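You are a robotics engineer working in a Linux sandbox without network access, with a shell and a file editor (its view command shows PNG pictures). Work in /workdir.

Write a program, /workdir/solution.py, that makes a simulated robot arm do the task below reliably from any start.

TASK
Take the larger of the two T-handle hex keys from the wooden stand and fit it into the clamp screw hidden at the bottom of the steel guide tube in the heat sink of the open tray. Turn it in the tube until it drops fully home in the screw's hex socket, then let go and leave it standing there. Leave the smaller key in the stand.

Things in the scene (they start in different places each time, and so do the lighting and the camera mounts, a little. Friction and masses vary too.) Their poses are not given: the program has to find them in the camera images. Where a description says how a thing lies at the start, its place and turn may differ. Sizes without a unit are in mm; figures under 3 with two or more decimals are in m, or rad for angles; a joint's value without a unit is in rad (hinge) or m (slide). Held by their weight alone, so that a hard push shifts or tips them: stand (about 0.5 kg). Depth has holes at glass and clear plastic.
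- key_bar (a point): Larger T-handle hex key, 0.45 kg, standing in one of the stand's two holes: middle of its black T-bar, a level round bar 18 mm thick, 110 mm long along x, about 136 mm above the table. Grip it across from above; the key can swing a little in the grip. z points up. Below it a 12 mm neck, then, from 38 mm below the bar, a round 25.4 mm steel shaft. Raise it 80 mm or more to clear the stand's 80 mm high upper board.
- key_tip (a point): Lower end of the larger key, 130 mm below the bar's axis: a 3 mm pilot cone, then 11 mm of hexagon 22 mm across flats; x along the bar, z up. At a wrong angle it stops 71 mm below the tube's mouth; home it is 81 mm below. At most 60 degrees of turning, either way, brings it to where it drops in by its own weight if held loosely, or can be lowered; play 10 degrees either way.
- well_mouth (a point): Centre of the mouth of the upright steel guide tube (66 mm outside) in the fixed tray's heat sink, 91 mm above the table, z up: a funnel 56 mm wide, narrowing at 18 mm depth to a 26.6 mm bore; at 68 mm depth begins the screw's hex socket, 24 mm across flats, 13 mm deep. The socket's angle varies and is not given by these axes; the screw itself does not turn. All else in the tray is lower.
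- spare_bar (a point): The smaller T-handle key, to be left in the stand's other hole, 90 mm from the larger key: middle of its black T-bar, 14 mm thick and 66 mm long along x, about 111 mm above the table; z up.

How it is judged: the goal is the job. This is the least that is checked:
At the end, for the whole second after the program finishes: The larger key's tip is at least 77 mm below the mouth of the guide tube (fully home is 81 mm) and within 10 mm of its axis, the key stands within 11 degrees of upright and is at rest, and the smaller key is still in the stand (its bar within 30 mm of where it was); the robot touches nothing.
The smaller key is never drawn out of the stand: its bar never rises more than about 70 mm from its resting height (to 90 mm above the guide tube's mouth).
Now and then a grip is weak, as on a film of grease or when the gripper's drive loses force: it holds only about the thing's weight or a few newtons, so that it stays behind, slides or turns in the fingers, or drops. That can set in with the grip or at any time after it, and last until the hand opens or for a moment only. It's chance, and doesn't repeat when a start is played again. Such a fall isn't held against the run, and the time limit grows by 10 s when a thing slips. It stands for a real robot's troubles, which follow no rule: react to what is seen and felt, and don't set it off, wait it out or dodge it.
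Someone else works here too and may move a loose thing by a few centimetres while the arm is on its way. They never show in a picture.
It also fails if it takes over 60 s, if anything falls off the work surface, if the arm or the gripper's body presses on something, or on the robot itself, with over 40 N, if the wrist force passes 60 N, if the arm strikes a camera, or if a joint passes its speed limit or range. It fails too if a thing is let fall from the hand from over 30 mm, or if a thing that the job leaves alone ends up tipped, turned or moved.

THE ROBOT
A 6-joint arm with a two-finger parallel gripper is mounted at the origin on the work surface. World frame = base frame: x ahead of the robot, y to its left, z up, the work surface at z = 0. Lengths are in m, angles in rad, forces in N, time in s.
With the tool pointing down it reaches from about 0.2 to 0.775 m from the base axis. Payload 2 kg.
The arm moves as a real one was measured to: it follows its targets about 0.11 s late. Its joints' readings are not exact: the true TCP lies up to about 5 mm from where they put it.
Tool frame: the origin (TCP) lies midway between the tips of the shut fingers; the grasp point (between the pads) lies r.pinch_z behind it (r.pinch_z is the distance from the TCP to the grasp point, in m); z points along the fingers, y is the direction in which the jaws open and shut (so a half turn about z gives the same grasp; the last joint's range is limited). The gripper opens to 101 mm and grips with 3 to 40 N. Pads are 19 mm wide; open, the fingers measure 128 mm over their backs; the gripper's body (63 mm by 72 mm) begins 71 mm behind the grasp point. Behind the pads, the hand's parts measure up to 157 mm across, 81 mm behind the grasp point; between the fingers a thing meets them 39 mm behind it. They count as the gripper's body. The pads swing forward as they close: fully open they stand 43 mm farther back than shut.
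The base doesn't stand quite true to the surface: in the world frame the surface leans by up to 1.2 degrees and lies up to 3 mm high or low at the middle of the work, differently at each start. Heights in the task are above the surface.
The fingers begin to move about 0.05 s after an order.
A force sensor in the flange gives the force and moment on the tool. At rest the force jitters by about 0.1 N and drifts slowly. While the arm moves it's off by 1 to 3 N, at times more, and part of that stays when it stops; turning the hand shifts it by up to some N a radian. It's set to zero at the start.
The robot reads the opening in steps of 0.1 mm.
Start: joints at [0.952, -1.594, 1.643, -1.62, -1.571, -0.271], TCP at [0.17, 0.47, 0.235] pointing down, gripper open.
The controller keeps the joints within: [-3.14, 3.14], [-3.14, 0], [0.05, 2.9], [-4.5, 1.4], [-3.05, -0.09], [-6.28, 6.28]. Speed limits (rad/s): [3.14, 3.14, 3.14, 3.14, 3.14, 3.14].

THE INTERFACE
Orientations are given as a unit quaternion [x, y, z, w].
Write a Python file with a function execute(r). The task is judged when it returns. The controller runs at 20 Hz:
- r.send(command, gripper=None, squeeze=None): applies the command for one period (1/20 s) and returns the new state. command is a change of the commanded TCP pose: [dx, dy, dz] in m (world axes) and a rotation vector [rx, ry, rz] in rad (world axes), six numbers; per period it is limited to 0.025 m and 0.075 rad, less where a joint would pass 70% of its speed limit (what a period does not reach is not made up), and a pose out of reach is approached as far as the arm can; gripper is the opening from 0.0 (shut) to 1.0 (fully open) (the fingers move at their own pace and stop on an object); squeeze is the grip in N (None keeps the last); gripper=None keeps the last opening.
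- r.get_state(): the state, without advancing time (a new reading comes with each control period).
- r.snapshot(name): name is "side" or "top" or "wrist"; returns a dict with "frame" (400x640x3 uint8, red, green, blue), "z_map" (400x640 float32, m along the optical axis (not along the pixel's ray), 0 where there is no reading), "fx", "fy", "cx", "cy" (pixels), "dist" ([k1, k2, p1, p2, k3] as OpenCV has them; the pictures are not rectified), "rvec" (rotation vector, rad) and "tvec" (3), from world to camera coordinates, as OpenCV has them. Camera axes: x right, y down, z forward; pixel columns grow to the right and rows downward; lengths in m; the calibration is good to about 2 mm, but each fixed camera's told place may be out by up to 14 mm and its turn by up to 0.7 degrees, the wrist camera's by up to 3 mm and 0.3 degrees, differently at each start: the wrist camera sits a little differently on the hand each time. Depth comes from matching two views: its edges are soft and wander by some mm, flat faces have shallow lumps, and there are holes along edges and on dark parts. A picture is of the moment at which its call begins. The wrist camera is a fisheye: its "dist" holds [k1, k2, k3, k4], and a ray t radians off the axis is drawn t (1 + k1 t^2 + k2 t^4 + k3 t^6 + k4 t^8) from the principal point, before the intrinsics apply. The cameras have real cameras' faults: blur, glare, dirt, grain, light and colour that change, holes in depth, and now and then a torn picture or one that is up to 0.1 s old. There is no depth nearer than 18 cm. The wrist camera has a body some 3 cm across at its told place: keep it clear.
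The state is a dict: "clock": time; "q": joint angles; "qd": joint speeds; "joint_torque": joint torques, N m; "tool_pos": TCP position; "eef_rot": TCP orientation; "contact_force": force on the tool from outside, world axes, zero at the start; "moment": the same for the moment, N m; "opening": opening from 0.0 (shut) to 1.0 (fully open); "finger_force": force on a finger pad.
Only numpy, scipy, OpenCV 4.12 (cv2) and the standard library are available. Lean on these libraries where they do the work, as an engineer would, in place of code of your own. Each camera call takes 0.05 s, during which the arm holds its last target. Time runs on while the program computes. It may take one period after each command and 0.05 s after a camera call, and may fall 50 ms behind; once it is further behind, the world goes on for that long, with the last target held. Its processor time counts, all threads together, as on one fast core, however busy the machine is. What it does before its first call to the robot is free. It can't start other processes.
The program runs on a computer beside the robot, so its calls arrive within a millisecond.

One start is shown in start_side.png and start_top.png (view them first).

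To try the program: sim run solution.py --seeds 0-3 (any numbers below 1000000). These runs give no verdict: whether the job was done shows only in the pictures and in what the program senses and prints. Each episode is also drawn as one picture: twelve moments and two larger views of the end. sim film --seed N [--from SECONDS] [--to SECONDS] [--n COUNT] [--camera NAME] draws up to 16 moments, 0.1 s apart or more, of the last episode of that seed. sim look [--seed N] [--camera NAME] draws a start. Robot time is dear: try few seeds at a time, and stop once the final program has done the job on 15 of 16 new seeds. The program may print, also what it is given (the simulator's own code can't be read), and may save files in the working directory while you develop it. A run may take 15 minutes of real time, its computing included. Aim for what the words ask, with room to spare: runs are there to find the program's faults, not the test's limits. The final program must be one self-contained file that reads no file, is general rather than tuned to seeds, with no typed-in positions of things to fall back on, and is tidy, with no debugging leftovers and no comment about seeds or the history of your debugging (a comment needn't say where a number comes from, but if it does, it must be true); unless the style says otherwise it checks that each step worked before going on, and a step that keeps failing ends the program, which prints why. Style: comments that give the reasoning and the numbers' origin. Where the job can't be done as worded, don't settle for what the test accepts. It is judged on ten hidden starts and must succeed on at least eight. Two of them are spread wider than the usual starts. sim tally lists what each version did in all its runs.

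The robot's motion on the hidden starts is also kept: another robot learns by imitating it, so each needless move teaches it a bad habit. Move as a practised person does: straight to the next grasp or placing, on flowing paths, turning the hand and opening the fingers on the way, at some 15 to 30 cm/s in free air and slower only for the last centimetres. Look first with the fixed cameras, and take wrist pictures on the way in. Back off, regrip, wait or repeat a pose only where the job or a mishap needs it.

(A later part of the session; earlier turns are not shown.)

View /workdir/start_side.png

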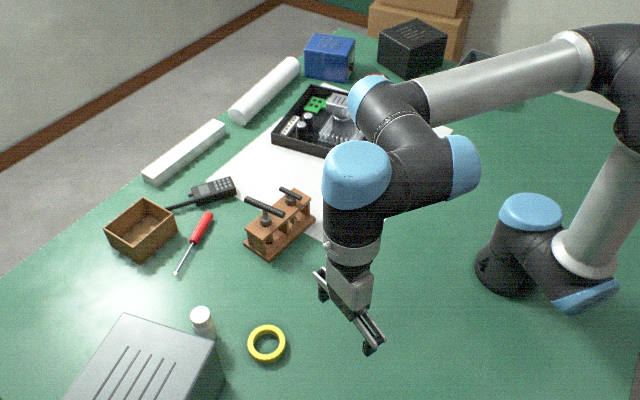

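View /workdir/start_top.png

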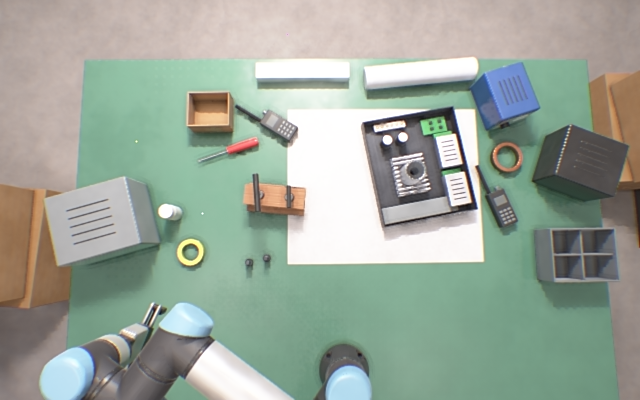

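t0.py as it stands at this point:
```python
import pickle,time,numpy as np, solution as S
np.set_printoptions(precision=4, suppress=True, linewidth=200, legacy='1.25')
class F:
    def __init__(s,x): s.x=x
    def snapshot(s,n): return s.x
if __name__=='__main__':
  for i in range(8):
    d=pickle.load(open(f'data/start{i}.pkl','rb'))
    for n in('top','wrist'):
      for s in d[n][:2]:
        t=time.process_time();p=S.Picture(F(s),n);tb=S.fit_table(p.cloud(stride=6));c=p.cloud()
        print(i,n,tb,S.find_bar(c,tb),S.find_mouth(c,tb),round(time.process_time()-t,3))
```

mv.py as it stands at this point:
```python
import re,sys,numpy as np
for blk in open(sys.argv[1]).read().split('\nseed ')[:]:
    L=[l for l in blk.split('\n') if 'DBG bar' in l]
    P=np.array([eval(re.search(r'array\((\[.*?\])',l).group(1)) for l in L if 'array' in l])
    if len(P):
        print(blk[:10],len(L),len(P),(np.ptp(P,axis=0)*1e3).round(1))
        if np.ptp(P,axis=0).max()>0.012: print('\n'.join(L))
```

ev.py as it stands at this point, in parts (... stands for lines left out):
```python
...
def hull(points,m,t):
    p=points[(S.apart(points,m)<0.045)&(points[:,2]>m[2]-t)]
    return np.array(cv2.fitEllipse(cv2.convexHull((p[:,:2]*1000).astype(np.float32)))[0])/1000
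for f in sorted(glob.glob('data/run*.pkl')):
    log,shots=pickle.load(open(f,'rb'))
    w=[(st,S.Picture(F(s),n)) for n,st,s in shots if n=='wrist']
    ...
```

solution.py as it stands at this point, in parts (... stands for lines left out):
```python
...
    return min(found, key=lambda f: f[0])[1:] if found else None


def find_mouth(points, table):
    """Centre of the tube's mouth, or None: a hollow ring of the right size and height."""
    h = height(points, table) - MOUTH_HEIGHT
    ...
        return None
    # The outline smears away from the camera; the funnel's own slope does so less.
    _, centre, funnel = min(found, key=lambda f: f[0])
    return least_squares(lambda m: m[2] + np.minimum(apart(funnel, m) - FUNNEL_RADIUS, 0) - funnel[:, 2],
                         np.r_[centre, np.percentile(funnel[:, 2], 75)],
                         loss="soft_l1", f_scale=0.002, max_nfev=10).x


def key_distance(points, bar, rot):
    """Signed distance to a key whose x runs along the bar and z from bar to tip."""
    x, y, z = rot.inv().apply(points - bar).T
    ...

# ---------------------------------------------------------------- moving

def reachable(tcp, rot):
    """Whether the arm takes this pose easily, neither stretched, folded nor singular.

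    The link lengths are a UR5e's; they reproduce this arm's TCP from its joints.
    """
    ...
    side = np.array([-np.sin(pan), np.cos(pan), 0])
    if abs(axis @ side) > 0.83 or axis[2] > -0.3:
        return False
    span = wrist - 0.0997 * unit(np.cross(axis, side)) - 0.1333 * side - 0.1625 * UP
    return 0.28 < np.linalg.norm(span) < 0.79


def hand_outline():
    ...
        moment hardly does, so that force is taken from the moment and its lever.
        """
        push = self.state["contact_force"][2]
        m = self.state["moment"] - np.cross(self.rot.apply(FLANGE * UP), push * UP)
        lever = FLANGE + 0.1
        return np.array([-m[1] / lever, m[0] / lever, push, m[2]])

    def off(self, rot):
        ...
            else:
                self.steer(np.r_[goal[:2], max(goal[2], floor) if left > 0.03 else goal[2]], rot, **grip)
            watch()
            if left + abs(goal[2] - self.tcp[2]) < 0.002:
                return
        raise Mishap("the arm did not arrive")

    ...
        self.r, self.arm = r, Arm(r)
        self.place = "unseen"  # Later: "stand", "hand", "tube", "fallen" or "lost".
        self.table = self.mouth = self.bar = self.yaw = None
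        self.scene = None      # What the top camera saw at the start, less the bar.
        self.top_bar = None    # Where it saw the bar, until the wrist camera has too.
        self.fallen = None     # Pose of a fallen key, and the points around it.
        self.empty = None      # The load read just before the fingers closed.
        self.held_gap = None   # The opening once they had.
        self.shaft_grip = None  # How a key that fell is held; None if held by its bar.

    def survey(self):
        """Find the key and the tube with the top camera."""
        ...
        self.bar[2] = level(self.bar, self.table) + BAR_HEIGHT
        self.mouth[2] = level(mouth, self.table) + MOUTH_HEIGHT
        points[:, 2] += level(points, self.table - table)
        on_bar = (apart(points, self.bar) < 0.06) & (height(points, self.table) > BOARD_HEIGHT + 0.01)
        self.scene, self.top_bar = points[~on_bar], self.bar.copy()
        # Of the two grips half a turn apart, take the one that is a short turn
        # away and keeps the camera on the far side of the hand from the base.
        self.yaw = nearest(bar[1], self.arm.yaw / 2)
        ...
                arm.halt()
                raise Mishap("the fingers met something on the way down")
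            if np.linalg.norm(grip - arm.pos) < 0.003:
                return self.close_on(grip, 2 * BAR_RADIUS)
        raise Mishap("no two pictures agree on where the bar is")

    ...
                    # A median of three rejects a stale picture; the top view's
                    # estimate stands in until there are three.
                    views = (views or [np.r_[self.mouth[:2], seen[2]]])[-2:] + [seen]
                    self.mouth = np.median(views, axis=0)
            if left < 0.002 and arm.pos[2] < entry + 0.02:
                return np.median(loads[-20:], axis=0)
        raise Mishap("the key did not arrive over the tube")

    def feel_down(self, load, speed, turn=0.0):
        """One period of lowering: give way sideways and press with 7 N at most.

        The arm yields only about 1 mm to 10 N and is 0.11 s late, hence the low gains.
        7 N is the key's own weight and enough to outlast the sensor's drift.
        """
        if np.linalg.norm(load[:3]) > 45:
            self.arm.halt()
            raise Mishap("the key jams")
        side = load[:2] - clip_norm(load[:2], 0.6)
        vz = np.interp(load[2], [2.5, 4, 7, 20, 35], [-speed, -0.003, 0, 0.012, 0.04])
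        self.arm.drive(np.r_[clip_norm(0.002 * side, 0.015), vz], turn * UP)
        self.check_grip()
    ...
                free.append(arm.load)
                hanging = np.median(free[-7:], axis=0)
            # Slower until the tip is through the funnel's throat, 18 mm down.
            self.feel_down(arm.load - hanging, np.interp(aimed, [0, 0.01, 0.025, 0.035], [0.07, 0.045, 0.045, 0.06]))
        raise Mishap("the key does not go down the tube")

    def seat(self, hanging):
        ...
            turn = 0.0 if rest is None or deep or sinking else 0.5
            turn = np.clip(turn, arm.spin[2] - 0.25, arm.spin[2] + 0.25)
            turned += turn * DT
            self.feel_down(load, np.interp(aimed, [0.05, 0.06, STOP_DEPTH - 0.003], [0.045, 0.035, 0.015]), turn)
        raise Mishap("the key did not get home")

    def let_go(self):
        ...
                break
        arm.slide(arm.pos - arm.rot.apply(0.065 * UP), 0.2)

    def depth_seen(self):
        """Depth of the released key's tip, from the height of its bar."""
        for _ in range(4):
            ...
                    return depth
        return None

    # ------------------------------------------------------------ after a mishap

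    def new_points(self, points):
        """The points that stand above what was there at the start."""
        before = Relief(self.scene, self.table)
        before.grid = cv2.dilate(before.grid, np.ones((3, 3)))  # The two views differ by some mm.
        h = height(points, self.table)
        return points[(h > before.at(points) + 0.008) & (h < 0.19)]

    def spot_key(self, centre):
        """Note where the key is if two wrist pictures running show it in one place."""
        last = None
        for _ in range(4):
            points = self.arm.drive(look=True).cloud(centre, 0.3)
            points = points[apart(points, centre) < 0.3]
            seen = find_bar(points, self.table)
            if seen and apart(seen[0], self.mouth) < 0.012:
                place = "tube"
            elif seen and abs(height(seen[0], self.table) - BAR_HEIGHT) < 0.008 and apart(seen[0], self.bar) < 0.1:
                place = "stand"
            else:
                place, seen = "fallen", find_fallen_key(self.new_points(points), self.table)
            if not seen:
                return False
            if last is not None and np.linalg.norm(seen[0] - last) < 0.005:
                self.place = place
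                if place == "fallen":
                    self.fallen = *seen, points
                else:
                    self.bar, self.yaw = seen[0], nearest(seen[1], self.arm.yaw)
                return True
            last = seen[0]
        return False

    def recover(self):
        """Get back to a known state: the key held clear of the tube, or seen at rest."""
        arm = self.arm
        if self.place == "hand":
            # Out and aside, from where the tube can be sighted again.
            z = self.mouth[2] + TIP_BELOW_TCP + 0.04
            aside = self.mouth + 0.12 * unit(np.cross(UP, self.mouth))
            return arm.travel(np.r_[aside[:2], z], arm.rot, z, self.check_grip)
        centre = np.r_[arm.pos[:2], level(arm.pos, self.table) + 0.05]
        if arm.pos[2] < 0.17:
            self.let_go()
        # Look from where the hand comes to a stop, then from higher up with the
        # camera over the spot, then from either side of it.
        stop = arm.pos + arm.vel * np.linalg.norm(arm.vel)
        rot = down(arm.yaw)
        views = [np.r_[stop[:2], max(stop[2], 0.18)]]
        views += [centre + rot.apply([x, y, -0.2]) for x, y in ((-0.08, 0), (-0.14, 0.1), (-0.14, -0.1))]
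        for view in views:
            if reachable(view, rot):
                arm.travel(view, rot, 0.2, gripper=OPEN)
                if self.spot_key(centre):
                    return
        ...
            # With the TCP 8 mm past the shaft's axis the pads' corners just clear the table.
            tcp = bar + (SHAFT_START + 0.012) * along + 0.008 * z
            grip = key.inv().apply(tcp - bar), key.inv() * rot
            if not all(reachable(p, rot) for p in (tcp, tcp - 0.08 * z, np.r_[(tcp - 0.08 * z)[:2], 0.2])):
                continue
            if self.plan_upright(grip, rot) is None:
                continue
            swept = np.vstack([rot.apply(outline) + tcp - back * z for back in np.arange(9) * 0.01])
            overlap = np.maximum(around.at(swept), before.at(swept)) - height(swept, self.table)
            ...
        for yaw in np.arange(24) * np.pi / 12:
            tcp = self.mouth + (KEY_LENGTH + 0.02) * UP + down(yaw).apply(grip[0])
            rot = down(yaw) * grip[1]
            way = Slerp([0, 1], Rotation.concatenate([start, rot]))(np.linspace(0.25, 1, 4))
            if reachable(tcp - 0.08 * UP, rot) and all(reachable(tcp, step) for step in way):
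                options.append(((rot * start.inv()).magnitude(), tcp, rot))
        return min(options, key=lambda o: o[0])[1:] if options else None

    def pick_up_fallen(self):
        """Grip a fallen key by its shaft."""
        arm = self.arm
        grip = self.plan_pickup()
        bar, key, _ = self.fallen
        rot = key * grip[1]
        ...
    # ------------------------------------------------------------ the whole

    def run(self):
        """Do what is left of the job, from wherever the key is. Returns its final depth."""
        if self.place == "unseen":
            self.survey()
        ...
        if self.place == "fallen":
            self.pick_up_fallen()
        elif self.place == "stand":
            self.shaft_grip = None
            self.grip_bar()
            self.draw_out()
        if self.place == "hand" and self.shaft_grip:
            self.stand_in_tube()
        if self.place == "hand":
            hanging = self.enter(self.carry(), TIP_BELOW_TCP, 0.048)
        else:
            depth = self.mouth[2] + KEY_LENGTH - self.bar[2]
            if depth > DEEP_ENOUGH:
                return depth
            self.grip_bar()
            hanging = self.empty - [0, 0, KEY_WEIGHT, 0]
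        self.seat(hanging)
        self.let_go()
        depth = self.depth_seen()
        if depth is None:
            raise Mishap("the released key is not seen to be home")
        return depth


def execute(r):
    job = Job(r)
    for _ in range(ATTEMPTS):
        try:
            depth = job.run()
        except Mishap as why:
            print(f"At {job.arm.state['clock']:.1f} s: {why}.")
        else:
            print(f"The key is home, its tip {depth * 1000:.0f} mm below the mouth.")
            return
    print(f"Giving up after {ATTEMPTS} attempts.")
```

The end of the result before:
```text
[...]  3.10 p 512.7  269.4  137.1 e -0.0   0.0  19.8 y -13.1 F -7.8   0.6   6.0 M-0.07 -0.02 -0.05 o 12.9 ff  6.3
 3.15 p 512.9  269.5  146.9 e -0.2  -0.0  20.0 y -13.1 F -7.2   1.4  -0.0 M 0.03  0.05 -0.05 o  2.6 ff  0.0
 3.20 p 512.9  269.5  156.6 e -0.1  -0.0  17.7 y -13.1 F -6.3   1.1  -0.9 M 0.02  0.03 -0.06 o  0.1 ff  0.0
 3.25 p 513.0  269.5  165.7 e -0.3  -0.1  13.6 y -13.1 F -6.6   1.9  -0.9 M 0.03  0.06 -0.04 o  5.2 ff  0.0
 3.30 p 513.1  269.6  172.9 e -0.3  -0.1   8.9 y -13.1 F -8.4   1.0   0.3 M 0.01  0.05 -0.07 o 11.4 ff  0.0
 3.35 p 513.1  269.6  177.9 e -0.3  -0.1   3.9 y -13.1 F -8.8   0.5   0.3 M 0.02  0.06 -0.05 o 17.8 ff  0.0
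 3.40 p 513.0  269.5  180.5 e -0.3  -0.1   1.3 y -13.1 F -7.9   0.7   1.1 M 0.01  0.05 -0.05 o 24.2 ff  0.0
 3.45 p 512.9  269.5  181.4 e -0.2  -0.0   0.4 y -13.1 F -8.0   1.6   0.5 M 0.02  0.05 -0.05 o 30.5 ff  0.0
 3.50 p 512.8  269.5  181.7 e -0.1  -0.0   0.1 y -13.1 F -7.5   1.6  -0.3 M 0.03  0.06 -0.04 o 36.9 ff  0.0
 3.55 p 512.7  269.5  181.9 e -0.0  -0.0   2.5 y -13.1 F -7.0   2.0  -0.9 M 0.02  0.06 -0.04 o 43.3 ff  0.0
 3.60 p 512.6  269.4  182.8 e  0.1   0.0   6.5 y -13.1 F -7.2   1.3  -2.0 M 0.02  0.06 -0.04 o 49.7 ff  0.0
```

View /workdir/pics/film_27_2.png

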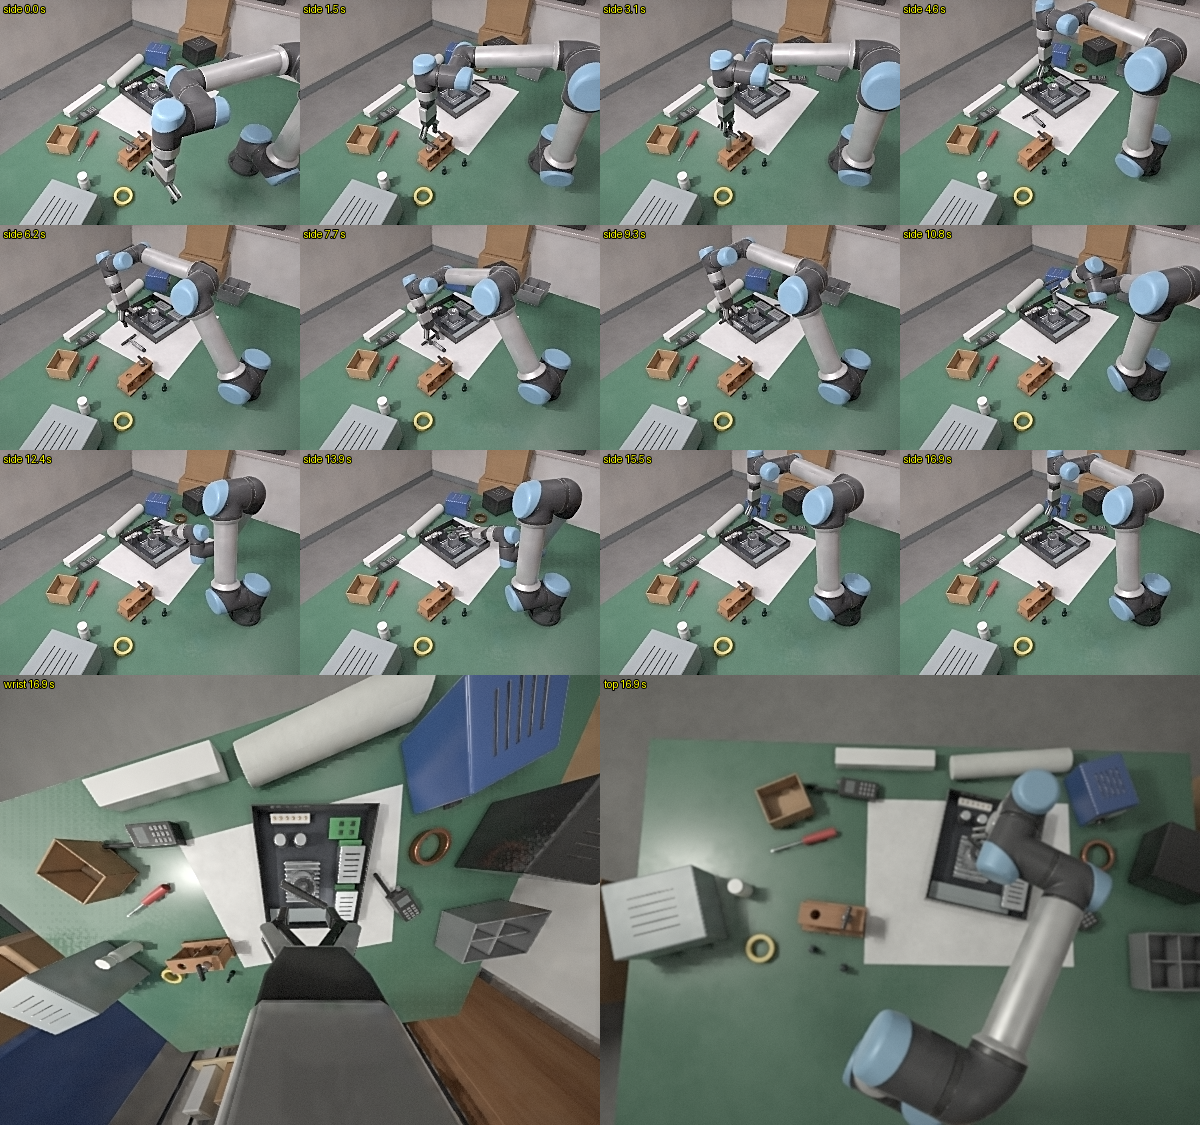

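```bash
cd /workdir; python3 - <<'E'
s=open('solution.py').read()
def rep(a,b):
    global s
    assert s.count(a)==1,(s.count(a),a)
    s=s.replace(a,b)
rep('''def key_distance(''','''def find_rim(points, table, bar):
    """The mouth's centre under a key standing in the tube, from the rim beside its bar."""
    radius = apart(points, bar)
    rim = (radius > 0.022) & (radius < 0.030) & (np.abs(height(points, table) - MOUTH_HEIGHT) < 0.02)
    if rim.sum() < 30:
        return None
    return np.r_[bar[:2], np.median(points[rim, 2] + funnel_depth(radius[rim]))]


def key_distance(''')
rep('''def find_mouth(''','''def funnel_depth(radius):
    """How far below the mouth the funnel appears at this radius: a slope of about 45 degrees."""
    return np.maximum(FUNNEL_RADIUS - radius, 0)


def find_mouth(''')
rep("m[2] + np.minimum(apart(funnel, m) - FUNNEL_RADIUS, 0) -","m[2] - funnel_depth(apart(funnel, m)) -")
rep('''def reachable(tcp, rot):
    """Whether the arm takes this pose easily, neither stretched, folded nor singular.
''','''def reachable(tcp, rot, scene):
    """Whether the arm takes this pose easily, with its wrist above the scene's points.

    Easily is neither stretched, folded nor near a singularity.''')
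rep('''    span = wrist - 0.0997 * unit(np.cross(axis, side)) - 0.1333 * side - 0.1625 * UP
    return 0.28 < np.linalg.norm(span) < 0.79
''','''    knuckle = wrist - 0.0997 * unit(np.cross(axis, side))
    if not 0.28 < np.linalg.norm(knuckle - 0.1333 * side - 0.1625 * UP) < 0.79:
        return False
    tall = scene[scene[:, 2] > knuckle[2] - 0.075]  # The housings' radius and a margin.
    return not np.any(apart(tall, knuckle - 0.07 * side) < 0.14)
''')
rep("reachable(view, rot)","reachable(view, rot, self.scene)")
rep('''            if not all(reachable(p, rot) for p in (tcp, tcp - 0.08 * z, np.r_[(tcp - 0.08 * z)[:2], 0.2])):
                continue
            if self.plan_upright(grip, rot) is None:
''','''            way = tcp, tcp - 0.08 * z, np.r_[(tcp - 0.08 * z)[:2], 0.2]
            if not all(reachable(p, rot, self.scene) for p in way) or not self.plan_upright(grip, rot):
''')
rep('''            way = Slerp([0, 1], Rotation.concatenate([start, rot]))(np.linspace(0.25, 1, 4))
            if reachable(tcp - 0.08 * UP, rot) and all(reachable(tcp, step) for step in way):
                options.append(((rot * start.inv()).magnitude(), tcp, rot))
        return min(options, key=lambda o: o[0])[1:] if options else None
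''','''            options.append(((rot * start.inv()).magnitude(), tcp, rot))
        for _, tcp, rot in sorted(options, key=lambda o: o[0]):
            way = Slerp([0, 1], Rotation.concatenate([start, rot]))(np.linspace(0.25, 1, 4))
            if reachable(tcp - 0.08 * UP, rot, self.scene) and all(reachable(tcp, w, self.scene) for w in way):
                return tcp, rot
        return None
''')
rep('''        on_bar = (apart(points, self.bar) < 0.06) & (height(points, self.table) > BOARD_HEIGHT + 0.01)
        self.scene, self.top_bar = points[~on_bar], self.bar.copy()
''','''        h = height(points, self.table)
        on_bar = (apart(points, self.bar) < 0.06) & (h > BOARD_HEIGHT + 0.01)
        on_arm = (h > 0.22) | (apart(points, np.zeros(3)) < 0.15)
        self.scene, self.top_bar = points[~on_bar & ~on_arm], self.bar.copy()
''')
rep("less the bar.","less the bar and the arm.")
rep('''        m = self.state["moment"] - np.cross(self.rot.apply(FLANGE * UP), push * UP)
        lever = FLANGE + 0.1
''','''        hand = self.rot.apply(FLANGE * UP)
        m = self.state["moment"] - np.cross(hand, push * UP)
        lever = 0.08 - hand[2]  # The tube bears on the key about 80 mm below the TCP.
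''')
rep('''            if left + abs(goal[2] - self.tcp[2]) < 0.002:
''','''            lag = self.off(Rotation.from_quat(self.state["eef_rot"]))
            if left + np.linalg.norm(goal - self.tcp) < 0.003 and lag < 0.01:
''')
rep('''    def feel_down(self, load, speed, turn=0.0):
        """One period of lowering: give way sideways and press with 7 N at most.

        The arm yields only about 1 mm to 10 N and is 0.11 s late, hence the low gains.
        7 N is the key's own weight and enough to outlast the sensor's drift.
''','''    def feel_down(self, load, speed, press, turn=0.0):
        """One period of lowering: give way sideways, and stop when the tip bears `press`.

        The arm yields only about 1 mm to 10 N and is 0.11 s late, hence the low gains.
''')
rep("np.interp(load[2], [2.5, 4, 7, 20, 35],","np.interp(load[2] - press, [-4.5, -3, 0, 13, 28],")
rep('''            self.feel_down(arm.load - hanging, np.interp(aimed, [0, 0.01, 0.025, 0.035], [0.07, 0.045, 0.045, 0.06]))
''','''            # 10 N on the funnel's slope gives a clear sideways force to follow.
            speed = np.interp(aimed, [0, 0.01, 0.025, 0.035], [0.07, 0.045, 0.045, 0.06])
            self.feel_down(arm.load - hanging, speed, press=10)
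''')
rep('''            self.feel_down(load, np.interp(aimed, [0.05, 0.06, STOP_DEPTH - 0.003], [0.045, 0.035, 0.015]), turn)
''','''            # 7 N is the key's own weight and a little more, against the sensor's drift.
            speed = np.interp(aimed, [0.05, 0.06, STOP_DEPTH - 0.003], [0.045, 0.035, 0.015])
            self.feel_down(load, speed, press=7, turn=turn)
''')
a=s.index("    def depth_seen"); b=s.index("    # ------------------------------------------------------------ after a mishap")
s=s[:a]+'''    @property
    def depth(self):
        """Depth of the tip in the tube, going by the last sight of the bar."""
        return self.mouth[2] + KEY_LENGTH - self.bar[2]

    def see_in_tube(self, points):
        """Note bar and mouth if these points show the key in the tube.

        Both come from one picture, so the camera's errors cancel out of the depth.
        """
        seen = find_bar(points, self.table)
        rim = find_rim(points, self.table, seen[0]) if seen and apart(seen[0], self.mouth) < 0.02 else None
        if rim is not None:
            self.bar, self.yaw, self.mouth = seen[0], nearest(seen[1], self.arm.yaw), rim
            print("DBG confirm", self.depth)
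        return rim is not None

    def confirm(self):
        """Check by eye that the released key is home; a bad picture gets another try."""
        for _ in range(4):
            points = self.arm.drive(look=True).cloud(self.mouth + 0.03 * UP, 0.1)
            if self.see_in_tube(points) and self.depth > DEEP_ENOUGH:
                return
        raise Mishap("the released key is not seen to be home")

'''+s[b:]
a=s.index("    def spot_key"); b=s.index("    def recover")
s=s[:a]+'''    def spot_key(self, centre):
        """Note where the key is, once two wrist pictures show it at rest in one place."""
        last, mouths, misses = None, [], 0
        for _ in range(8):
            picture = self.arm.drive(look=True)
            points = picture.cloud(centre, 0.35)
            points = points[apart(points, centre) < 0.35]
            seen = find_bar(points, self.table)
            if self.see_in_tube(points):
                place = "tube"
            elif seen and abs(height(seen[0], self.table) - BAR_HEIGHT) < 0.008 and apart(seen[0], self.bar) < 0.1:
                place = "stand"
            else:
                place, seen = "fallen", find_fallen_key(self.new_points(points), self.table)
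                # The key may have fallen before the tube was sighted from near by.
                mouth = find_mouth(picture.cloud(self.mouth, 0.08), self.table)
                if mouth is not None and not self.mouth_sighted:
                    mouths.append(mouth)
                    self.mouth = np.median(mouths, axis=0)
            if not seen:
                misses += 1
                if misses == 2:
                    break
            elif last is None or np.linalg.norm(seen[0] - last) > 0.004:
                last = seen[0]
            else:
                self.place = place
                if place == "fallen":
                    self.fallen = *seen, points
                else:
                    self.bar, self.yaw = seen[0], nearest(seen[1], self.arm.yaw)
                return True
        return False

'''+s[b:]
rep('''                    self.mouth = np.median(views, axis=0)
''','''                    self.mouth, self.mouth_sighted = np.median(views, axis=0), True
''')
rep('''        self.scene = None ''','''        self.mouth_sighted = False
        self.scene = None ''')
rep('''        if arm.pos[2] < 0.17:
            self.let_go()
''','''        if arm.pos[2] < 0.165 and (self.place != "lost" or self.shaft_grip):
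            self.let_go()  # The key may still be between the fingers.
''')
rep("arm.travel(view, rot, 0.2, gripper=OPEN)","arm.travel(view, rot, 0.18, gripper=OPEN)")
rep("            self.shaft_grip = None\n            self.grip_bar()","            self.grip_bar()")
rep("                return self.close_on(grip, 2 * BAR_RADIUS)","                self.shaft_grip = None\n                return self.close_on(grip, 2 * BAR_RADIUS)")
a=s.index('''        if self.place == "hand":
            hanging'''); b=s.index("def execute")
s=s[:a]+'''        if self.place == "hand":
            # From 52 mm on, a key let go would slide less than 30 mm to the bottom.
            hanging = self.enter(self.carry(), TIP_BELOW_TCP, 0.052)
        elif self.depth > DEEP_ENOUGH:
            return
        else:
            self.grip_bar()
            hanging = self.empty - [0, 0, KEY_WEIGHT, 0]
        self.seat(hanging)
        self.let_go()
        self.confirm()


'''+s[b:]
rep(" Returns its final depth.","")
rep("depth = job.run()","job.run()"); rep("{depth * 1000","{job.depth * 1000")
open('solution.py','w').write(s)
E
cat > ev2.py <<'E'
import pickle,glob,numpy as np, solution as S
from t0 import F
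for f in sorted(glob.glob('data/run*.pkl')):
    log,shots=pickle.load(open(f,'rb'))
    w=[(st,S.Picture(F(s),n)) for n,st,s in shots if n=='wrist']
    tb=S.fit_table(w[0][1].cloud(stride=6));o=[]
    for st,p in w[-2:]:
        c=p.cloud(st['tool_pos']-[0,0,.07],0.1);b=S.find_bar(c,tb)[0];m=S.find_rim(c,tb,b);o.append(None if m is None else round((m[2]+.13-b[2])*1e3,1))
    print(o,end=' ')
E
python3 ev2.py; rm data/run*; (cat solution.py wrap.py fault.py; echo "FRACS=[0.03,0.15,0.5,0.65,0.8,0.93,1.01]") > devf.py; sim run devf.py --seeds 16-23 >o2.txt;  grep -v -e "DBG bar" -e "DBG mouth" -e printed o2.txt; python3 mv.py o2.txt | grep -v DBG
```

```text
[80.8, 80.9] [81.4, 81.3] [80.9, 80.8] [81.4, 81.2] [81.2, 81.3] [81.0, 81.2] [80.9, 80.8] [81.0, 81.4] [80.9, 81.0] [81.1, 81.1] [80.7, 80.7] [80.6, 80.4] [80.9, 80.9] [80.9, 80.9] [80.9, 80.8] [81.1, 80.7] seed 16: ran (8.09 s, 0.19 s of it while the program computed)
  peaks (forces smoothed over 0.04 s; joint_speed as a share of its limit): {'wrist_N': 6.43, 'joint_speed': 0.23}
    FAULT frac 1.01
    At 6.2 s: the key slipped out of the fingers.
    DBG fallen [0.36, 0.38, 0.29, 0.28, 0.42, 0.18] [ 0.4581 -0.0755  0.1429] [ 0.152   0.3791 -0.9128] [-0.9366  0.3503 -0.0105]
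    DBG confirm 0.08072352464069477
    DBG confirm 0.08093444762541854
    The key is home, its tip 81 mm below the mouth.
    END 6.69 log 49192
seed 17: stopped at 26.07 s: the program stopped with an error, or used up its computing time (26.07 s, 5.07 s of it while the program computed)
  peaks (forces smoothed over 0.04 s; joint_speed as a share of its limit): {'wrist_N': 30.66, 'joint_speed': 0.43}
    Traceback (most recent call last):
      File "/workdir/devf.py", line 874, in execute
        _pk.dump((R.log,R.shots),open(f'data/run{tag}.pkl','wb'))
        ~~~~~~~~^^^^^^^^^^^^^^^^^^^^^^^^^^^^^^^^^^^^^^^^^^^^^^^^^
    OSError: [Errno 27] File too large
    FAULT frac 0.8
    At 5.0 s: the key slipped out of the fingers.
    DBG fallen [0.69, 0.68, 0.55, 0.42, 0.39, 0.59] [ 0.4938 -0.0279  0.0478] [ 0.972   0.1601 -0.1718] [-0.094   0.9357  0.3401]
    DBG fallen [0.39, 0.32, 0.32, 0.35, 0.43, 0.37] [ 0.5021 -0.0452  0.0244] [-0.1673 -0.9856  0.0257] [ 0.967  -0.1691 -0.1908]
    DBG fallen [0.44, 0.51, 0.46, 0.48, 0.52, 0.52] [ 0.4963 -0.0518  0.0186] [ 0.1368 -0.9794  0.1488] [ 0.9905  0.1369 -0.0095]
    DBG fallen [0.45, 0.58, 0.52, 0.45, 0.48, 0.44] [ 0.5741 -0.0401  0.0141] [-0.989  -0.1482  0.0011] [ 0.1279 -0.8574 -0.4985]
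    DBG fallen [0.48, 0.56, 0.48, 0.45, 0.44, 0.53] [ 0.5741 -0.0392  0.0146] [-0.9888 -0.1493 -0.0039] [ 0.1347 -0.8799 -0.4557]
    DBG fallen [0.48, 0.45, 0.47, 0.55, 0.55, 0.45] [ 0.4144 -0.0624  0.0158] [ 0.99    0.1398 -0.0207] [-0.1406  0.9891 -0.0431]
    DBG fallen [0.42, 0.53, 0.47, 0.47, 0.38, 0.45] [ 0.5787 -0.0409  0.0133] [-0.9919 -0.1267  0.0071] [ 0.1063 -0.86   -0.4992]
    DBG fallen [0.44, 0.53, 0.47, 0.44, 0.45, 0.4] [ 0.5786 -0.0397  0.0129] [-0.9897 -0.1429  0.0122] [ 0.1182 -0.8606 -0.4954]
    At 10.2 s: the key is nowhere to be seen.
    DBG fallen [0.45, 0.53, 0.41, 0.45, 0.49, 0.4] [ 0.5776 -0.0401  0.014 ] [-0.9901 -0.1405  0.0008] [ 0.1212 -0.8572 -0.5004]
    DBG fallen [0.41, 0.52, 0.46, 0.46, 0.38, 0.43] [ 0.5788 -0.0402  0.0129] [-0.9903 -0.1386  0.0115] [ 0.1135 -0.853  -0.5094]
    DBG fallen [0.46, 0.47, 0.46, 0.4, 0.46, 0.4] [ 0.546  -0.0414  0.021 ] [-0.9801 -0.1715 -0.1001] [ 0.1967 -0.9068 -0.3728]
    DBG fallen [0.44, 0.43, 0.53, 0.43, 0.38, 0.4] [ 0.5732 -0.0391  0.0137] [-0.9883 -0.1528 -0.0038] [ 0.1373 -0.8768 -0.4608]
    DBG fallen [0.87, 0.58, 0.57, 0.59, 0.4, 0.9] [ 0.4006 -0.0407  0.0364] [ 0.9784 -0.0551 -0.1994] [0.0624 0.9976 0.0305]
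    DBG fallen [0.93, 0.58, 0.42, 0.52, 0.39, 0.46] [ 0.4002 -0.0412  0.0358] [ 0.9795 -0.0519 -0.1949] [ 0.0506  0.9987 -0.0114]
    DBG option 1.13 1 1 3.080439854453338 -0.0014183854378711572
    DBG option 1.13 1 -1 0.24792994587228256 -0.0014183854378711572
    DBG near 0.6134674922600618 [ 0.009  -0.0235 -0.0212] [ 0.6476 -0.1539  0.1352]
    At 17.4 s: the fingers shut to 0 mm, so not on the key.
    DBG fallen [0.5, 0.5, 0.52, 0.57, 0.38, 0.87] [ 0.4021 -0.0364  0.0369] [ 0.9791 -0.0368 -0.2002] [ 0.0309  0.999  -0.0325]
    DBG fallen [0.49, 0.55, 0.4, 0.5, 0.41, 0.51] [ 0.5805 -0.0321  0.0144] [-0.9919 -0.1268 -0.0022] [ 0.1039 -0.8027 -0.5873]
    DBG fallen [0.48, 0.53, 0.46, 0.47, 0.42, 0.51] [ 0.5815 -0.0314  0.0133] [-0.9909 -0.1341  0.0103] [ 0.104  -0.8123 -0.5739]
    DBG fallen [0.47, 0.54, 0.45, 0.54, 0.41, 0.42] [ 0.4179 -0.0533  0.0149] [ 0.991   0.1331 -0.0122] [-0.1315  0.9871  0.0912]
    DBG fallen [0.5, 0.43, 0.5, 0.5, 0.39, 0.4] [ 0.5805 -0.0324  0.0131] [-0.9921 -0.125   0.0121] [ 0.1253 -0.9917  0.0302]
    DBG fallen [0.45, 0.51, 0.41, 0.52, 0.49, 0.5] [ 0.4178 -0.0513  0.0139] [ 0.992   0.1262 -0.0002] [-0.1253  0.9848  0.1204]
    DBG fallen [0.39, 0.46, 0.53, 0.57, 0.42, 0.5] [ 0.4182 -0.0524  0.0149] [ 0.9905  0.137  -0.0107] [-0.1359  0.9881  0.0725]
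    DBG fallen [0.5, 0.49, 0.44, 0.5, 0.46, 0.51] [ 0.509  -0.0407  0.0175] [-0.1125  0.9251  0.3627] [-0.9913 -0.1293  0.0226]
    DBG fallen [0.53, 0.49, 0.44, 0.5, 0.42, 0.52] [ 0.5752 -0.0311  0.0135] [-0.99   -0.1411  0.0022] [ 0.1168 -0.8279 -0.5486]
    At 24.5 s: the key is nowhere to be seen.
    DBG fallen [0.49, 0.51, 0.46, 0.51, 0.4, 0.45] [ 0.582  -0.0319  0.0121] [-0.9918 -0.1263  0.0178] [ 0.1275 -0.9769  0.1714]
    DBG fallen [0.46, 0.52, 0.46, 0.54, 0.46, 0.47] [ 0.4186 -0.0527  0.0148] [ 0.992   0.1256 -0.0125] [-0.1245  0.9899  0.0685]
    At 25.2 s: the key is nowhere to be seen.
    DBG fallen [0.52, 0.51, 0.46, 0.52, 0.53, 0.46] [ 0.5087 -0.0403  0.0178] [-0.1212  0.9368  0.3281] [-0.991  -0.1331  0.0142]
    DBG fallen [0.5, 0.5, 0.51, 0.49, 0.47, 0.5] [ 0.45   -0.0474  0.0233] [ 0.9839  0.1091 -0.1413] [-0.0559  0.9401  0.3363]
    At 25.8 s: the key is nowhere to be seen.
    Giving up after 6 attempts.
    END 25.97 log 87858
seed 18: ran (17.87 s, 0.38 s of it while the program computed)
  peaks (forces smoothed over 0.04 s; joint_speed as a share of its limit): {'wrist_N': 10.6, 'joint_speed': 0.45}
    FAULT frac 0.03
    At 3.9 s: the key slipped out of the fingers.
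    DBG fallen [0.98, 0.98, 0.61, 0.6, 0.61, 0.53] [ 0.4945 -0.0246  0.0137] [-0.1714  0.9852  0.0009] [-0.9834 -0.171  -0.0597]
    DBG fallen [0.93, 0.93, 0.63, 0.63, 0.59, 0.93] [ 0.4951 -0.0247  0.0138] [-0.1756  0.9845 -0.0001] [-0.9827 -0.1753 -0.0606]
    DBG option 0.79 1 1 1.8105779341195753 0.0012848582458122523
    DBG option 0.79 1 -1 1.6261233061125853 0.0012848582458122523
    DBG option 0.96 1 1 1.7593672091430737 -0.0011555165315545882
    DBG option 0.96 1 -1 1.5641045925576522 -0.0011555165315545882
    DBG option 1.13 1 1 1.7198859651273155 -0.0023964967436001976
    DBG option 1.13 1 -1 1.5158608435633172 -0.0023964967436001976
    DBG near 0.69472049689441 [0.0032 0.0014 0.0005] [ 0.0034 -0.0214  0.0002]
    DBG confirm 0.08091136865991841
    DBG confirm 0.08027684498819498
    The key is home, its tip 80 mm below the mouth.
    END 16.48 log 77947
seed 19: ran (18.92 s, 1.12 s of it while the program computed)
  peaks (forces smoothed over 0.04 s; joint_speed as a share of its limit): {'wrist_N': 21.4, 'joint_speed': 0.37}
    FAULT frac 0.8
    At 5.0 s: the key slipped out of the fingers.
    DBG fallen [0.12, 0.7, 0.0, 0.68, 0.7, 0.5] [0.6463 0.0224 0.0412] [-0.1028 -0.7281  0.6777] [ 0.9784 -0.1967 -0.0629]
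    DBG fallen [0.89, 0.89, 0.47, 0.55, 0.89, 0.48] [ 0.6633 -0.1618  0.0301] [-0.1263  0.4225  0.8975] [-0.9859  0.0462 -0.1605]
    DBG fallen [0.53, 0.54, 0.56, 0.46, 0.5, 1.0] [ 0.6688 -0.172   0.0089] [-0.0875 -0.2647  0.9603] [ 0.9545 -0.2982  0.0048]
    DBG fallen [1.0, 1.0, 0.61, 0.63, 1.0, 0.63] [ 0.6691 -0.1704  0.0446] [-0.3109 -0.9471  0.08  ] [ 0.9504 -0.3088  0.0376]
    DBG fallen [1.0, 1.0, 0.61, 0.63, 0.61, 0.53] [ 0.6685 -0.1702  0.0447] [-0.3025 -0.9499  0.0784] [ 0.9526 -0.2985  0.0586]
    DBG option 0.79 1 1 1.7974036443867516 0.011234839385848114
    DBG option 0.79 1 -1 2.725185255642928 0.011234839385848114
    DBG option 0.96 1 1 1.2056524036985836 -0.00010164269644089702
    DBG option 0.96 1 -1 2.196195385283909 -0.00010164269644089008
    DBG option 1.13 1 1 1.1233057331264171 -0.0012301401258802275
    DBG option 1.13 1 -1 2.167984124101652 -0.0012301401258802275
    DBG near 0.9416316035530621 [-0.0005 -0.0006  0.0001] [ 0.0029  0.0103 -0.0077]
    DBG fallen [0.63, 0.5, 0.39, 0.58, 0.56, 0.55] [ 0.6404 -0.0493  0.0245] [ 0.0065 -0.2652  0.9642] [ 0.9992 -0.0369 -0.0169]
    DBG confirm 0.0807525456313688
    DBG confirm 0.07936666952742669
    The key is home, its tip 79 mm below the mouth.
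    END 17.52 log 61646
seed 20: ran (10.37 s, 2.17 s of it while the program computed)
  peaks (forces smoothed over 0.04 s; joint_speed as a share of its limit): {'wrist_N': 5.18, 'joint_speed': 0.2}
    FAULT frac 0.15
    At 4.0 s: the key slipped out of the fingers.
    DBG fallen [0.73, 0.73, 0.56, 0.64, 0.73, 0.62] [0.3464 0.1156 0.0121] [ 0.9555  0.2951 -0.0047] [-0.2949  0.9544 -0.0467]
    DBG fallen [0.72, 0.72, 0.59, 0.56, 0.72, 0.59] [0.3461 0.1157 0.0127] [ 0.9565  0.2916 -0.0117] [-0.2918  0.9557 -0.0381]
    DBG fallen [1.0, 1.0, 0.64, 0.65, 0.67, 0.65] [0.3464 0.1149 0.0115] [ 0.9494  0.3142 -0.003 ] [-0.3139  0.9478 -0.0557]
    DBG fallen [1.0, 0.56, 1.0, 0.61, 0.65, 0.59] [0.3469 0.1144 0.0116] [ 0.9492  0.3146 -0.0031] [-0.3144  0.9484 -0.0415]
    At 6.3 s: the fallen key is out of reach.
    DBG fallen [1.0, 1.0, 0.63, 0.65, 0.65, 0.62] [0.3465 0.115  0.0115] [ 0.9508  0.3098 -0.0084] [-0.3099  0.9498 -0.0441]
    DBG fallen [1.0, 0.55, 1.0, 0.67, 0.62, 0.65] [0.3463 0.1149 0.0117] [ 0.9506  0.3104 -0.0064] [-0.3103  0.9495 -0.047 ]
    At 6.9 s: the fallen key is out of reach.
    DBG fallen [1.0, 1.0, 0.6, 0.66, 0.64, 0.63] [0.3469 0.1137 0.0117] [ 0.9464  0.3228 -0.0066] [-0.3228  0.9454 -0.0459]
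    DBG fallen [1.0, 1.0, 0.62, 0.64, 0.66, 0.64] [0.3466 0.1139 0.0116] [ 0.9474  0.3201 -0.0026] [-0.3197  0.9459 -0.0545]
    At 7.5 s: the fallen key is out of reach.
    DBG fallen [1.0, 1.0, 0.54, 0.63, 0.64, 0.65] [0.3468 0.1141 0.0115] [ 0.947   0.3213 -0.0049] [-0.3211  0.9456 -0.0517]
    DBG fallen [1.0, 0.55, 1.0, 0.66, 0.65, 0.65] [0.3465 0.1145 0.0116] [ 0.9488  0.3159 -0.001 ] [-0.3154  0.9471 -0.0596]
    At 8.1 s: the fallen key is out of reach.
    DBG fallen [0.99, 1.0, 0.58, 0.62, 0.66, 1.0] [0.3464 0.1149 0.0116] [ 0.949   0.3151 -0.0066] [-0.3151  0.9481 -0.0431]
    DBG fallen [1.0, 1.0, 0.62, 0.6, 0.64, 0.62] [0.3469 0.1135 0.0115] [ 0.9455  0.3256 -0.0047] [-0.3254  0.9441 -0.0532]
    At 8.7 s: the fallen key is out of reach.
    Giving up after 6 attempts.
    END 8.97 log 98065
seed 21: ran (10.3 s)
  peaks (forces smoothed over 0.04 s; joint_speed as a share of its limit): {'wrist_N': 33.44, 'joint_speed': 0.2}
    FAULT frac 0.8
    DBG rest 7.1 0.06021487743681184
    DBG home 7.85 0.0599055173103159 0.36250000000000004 [-0.0406  2.7018 18.1057 -0.3786] [0.0019 0.0029 0.0495]
    DBG confirm 0.08088281636778172
    The key is home, its tip 81 mm below the mouth.
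    END 8.9 log 12921
seed 22: ran (11.7 s)
  peaks (forces smoothed over 0.04 s; joint_speed as a share of its limit): {'wrist_N': 49.66, 'joint_speed': 0.26}
    FAULT frac 0.8
    At 5.0 s: the key jams.
    DBG rest 8.05 0.05049778959061846
    DBG home 9.25 0.05899917983638708 0.47500000000000014 [-7.9885  6.001  32.2577 -0.1339] [0.0014 0.0004 0.0505]
    DBG confirm 0.08073964334944059
    The key is home, its tip 81 mm below the mouth.
    END 10.3 log 57051
seed 23: ran (7.15 s, 0.15 s of it while the program computed)
  peaks (forces smoothed over 0.04 s; joint_speed as a share of its limit): {'wrist_N': 6.83, 'joint_speed': 0.23}
    FAULT frac 0.93
    At 5.2 s: the key slipped out of the fingers.
    DBG fallen [0.34, 0.46, 0.38, 0.35, 0.41, 0.33] [ 0.595  -0.0557  0.1454] [ 0.5667 -0.8239 -0.0076] [ 0.0011 -0.0085  1.    ]
    DBG confirm 0.0804555270292095
    DBG confirm 0.07993909398438581
    The key is home, its tip 80 mm below the mouth.
    END 5.75 log 47442
seed 16 drawn, picture: /workdir/pics/film_35_16.png
seed 17 drawn, picture: /workdir/pics/film_35_17.png
seed 18 drawn, picture: /workdir/pics/film_35_18.png
seed 19 drawn, picture: /workdir/pics/film_35_19.png
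seed 20 drawn, picture: /workdir/pics/film_35_20.png
seed 21 drawn, picture: /workdir/pics/film_35_21.png
seed 22 drawn, picture: /workdir/pics/film_35_22.png
seed 23 drawn, picture: /workdir/pics/film_35_23.png
8 run
seed 16: r 8 8 [1.9 1.3 1.2]
17: stoppe 9 8 [5.1 5.6 0.6]
18: ran (1 9 9 [5.1 5.  1.5]
19: ran (1 8 8 [9.8 3.  1.8]
20: ran (1 8 8 [3.2 3.2 2.2]
21: ran (1 8 8 [1.8 6.1 0.8]
22: ran (1 8 8 [6.  4.8 0.7]
23: ran (7 7 7 [2.7 3.1 1. ]
```

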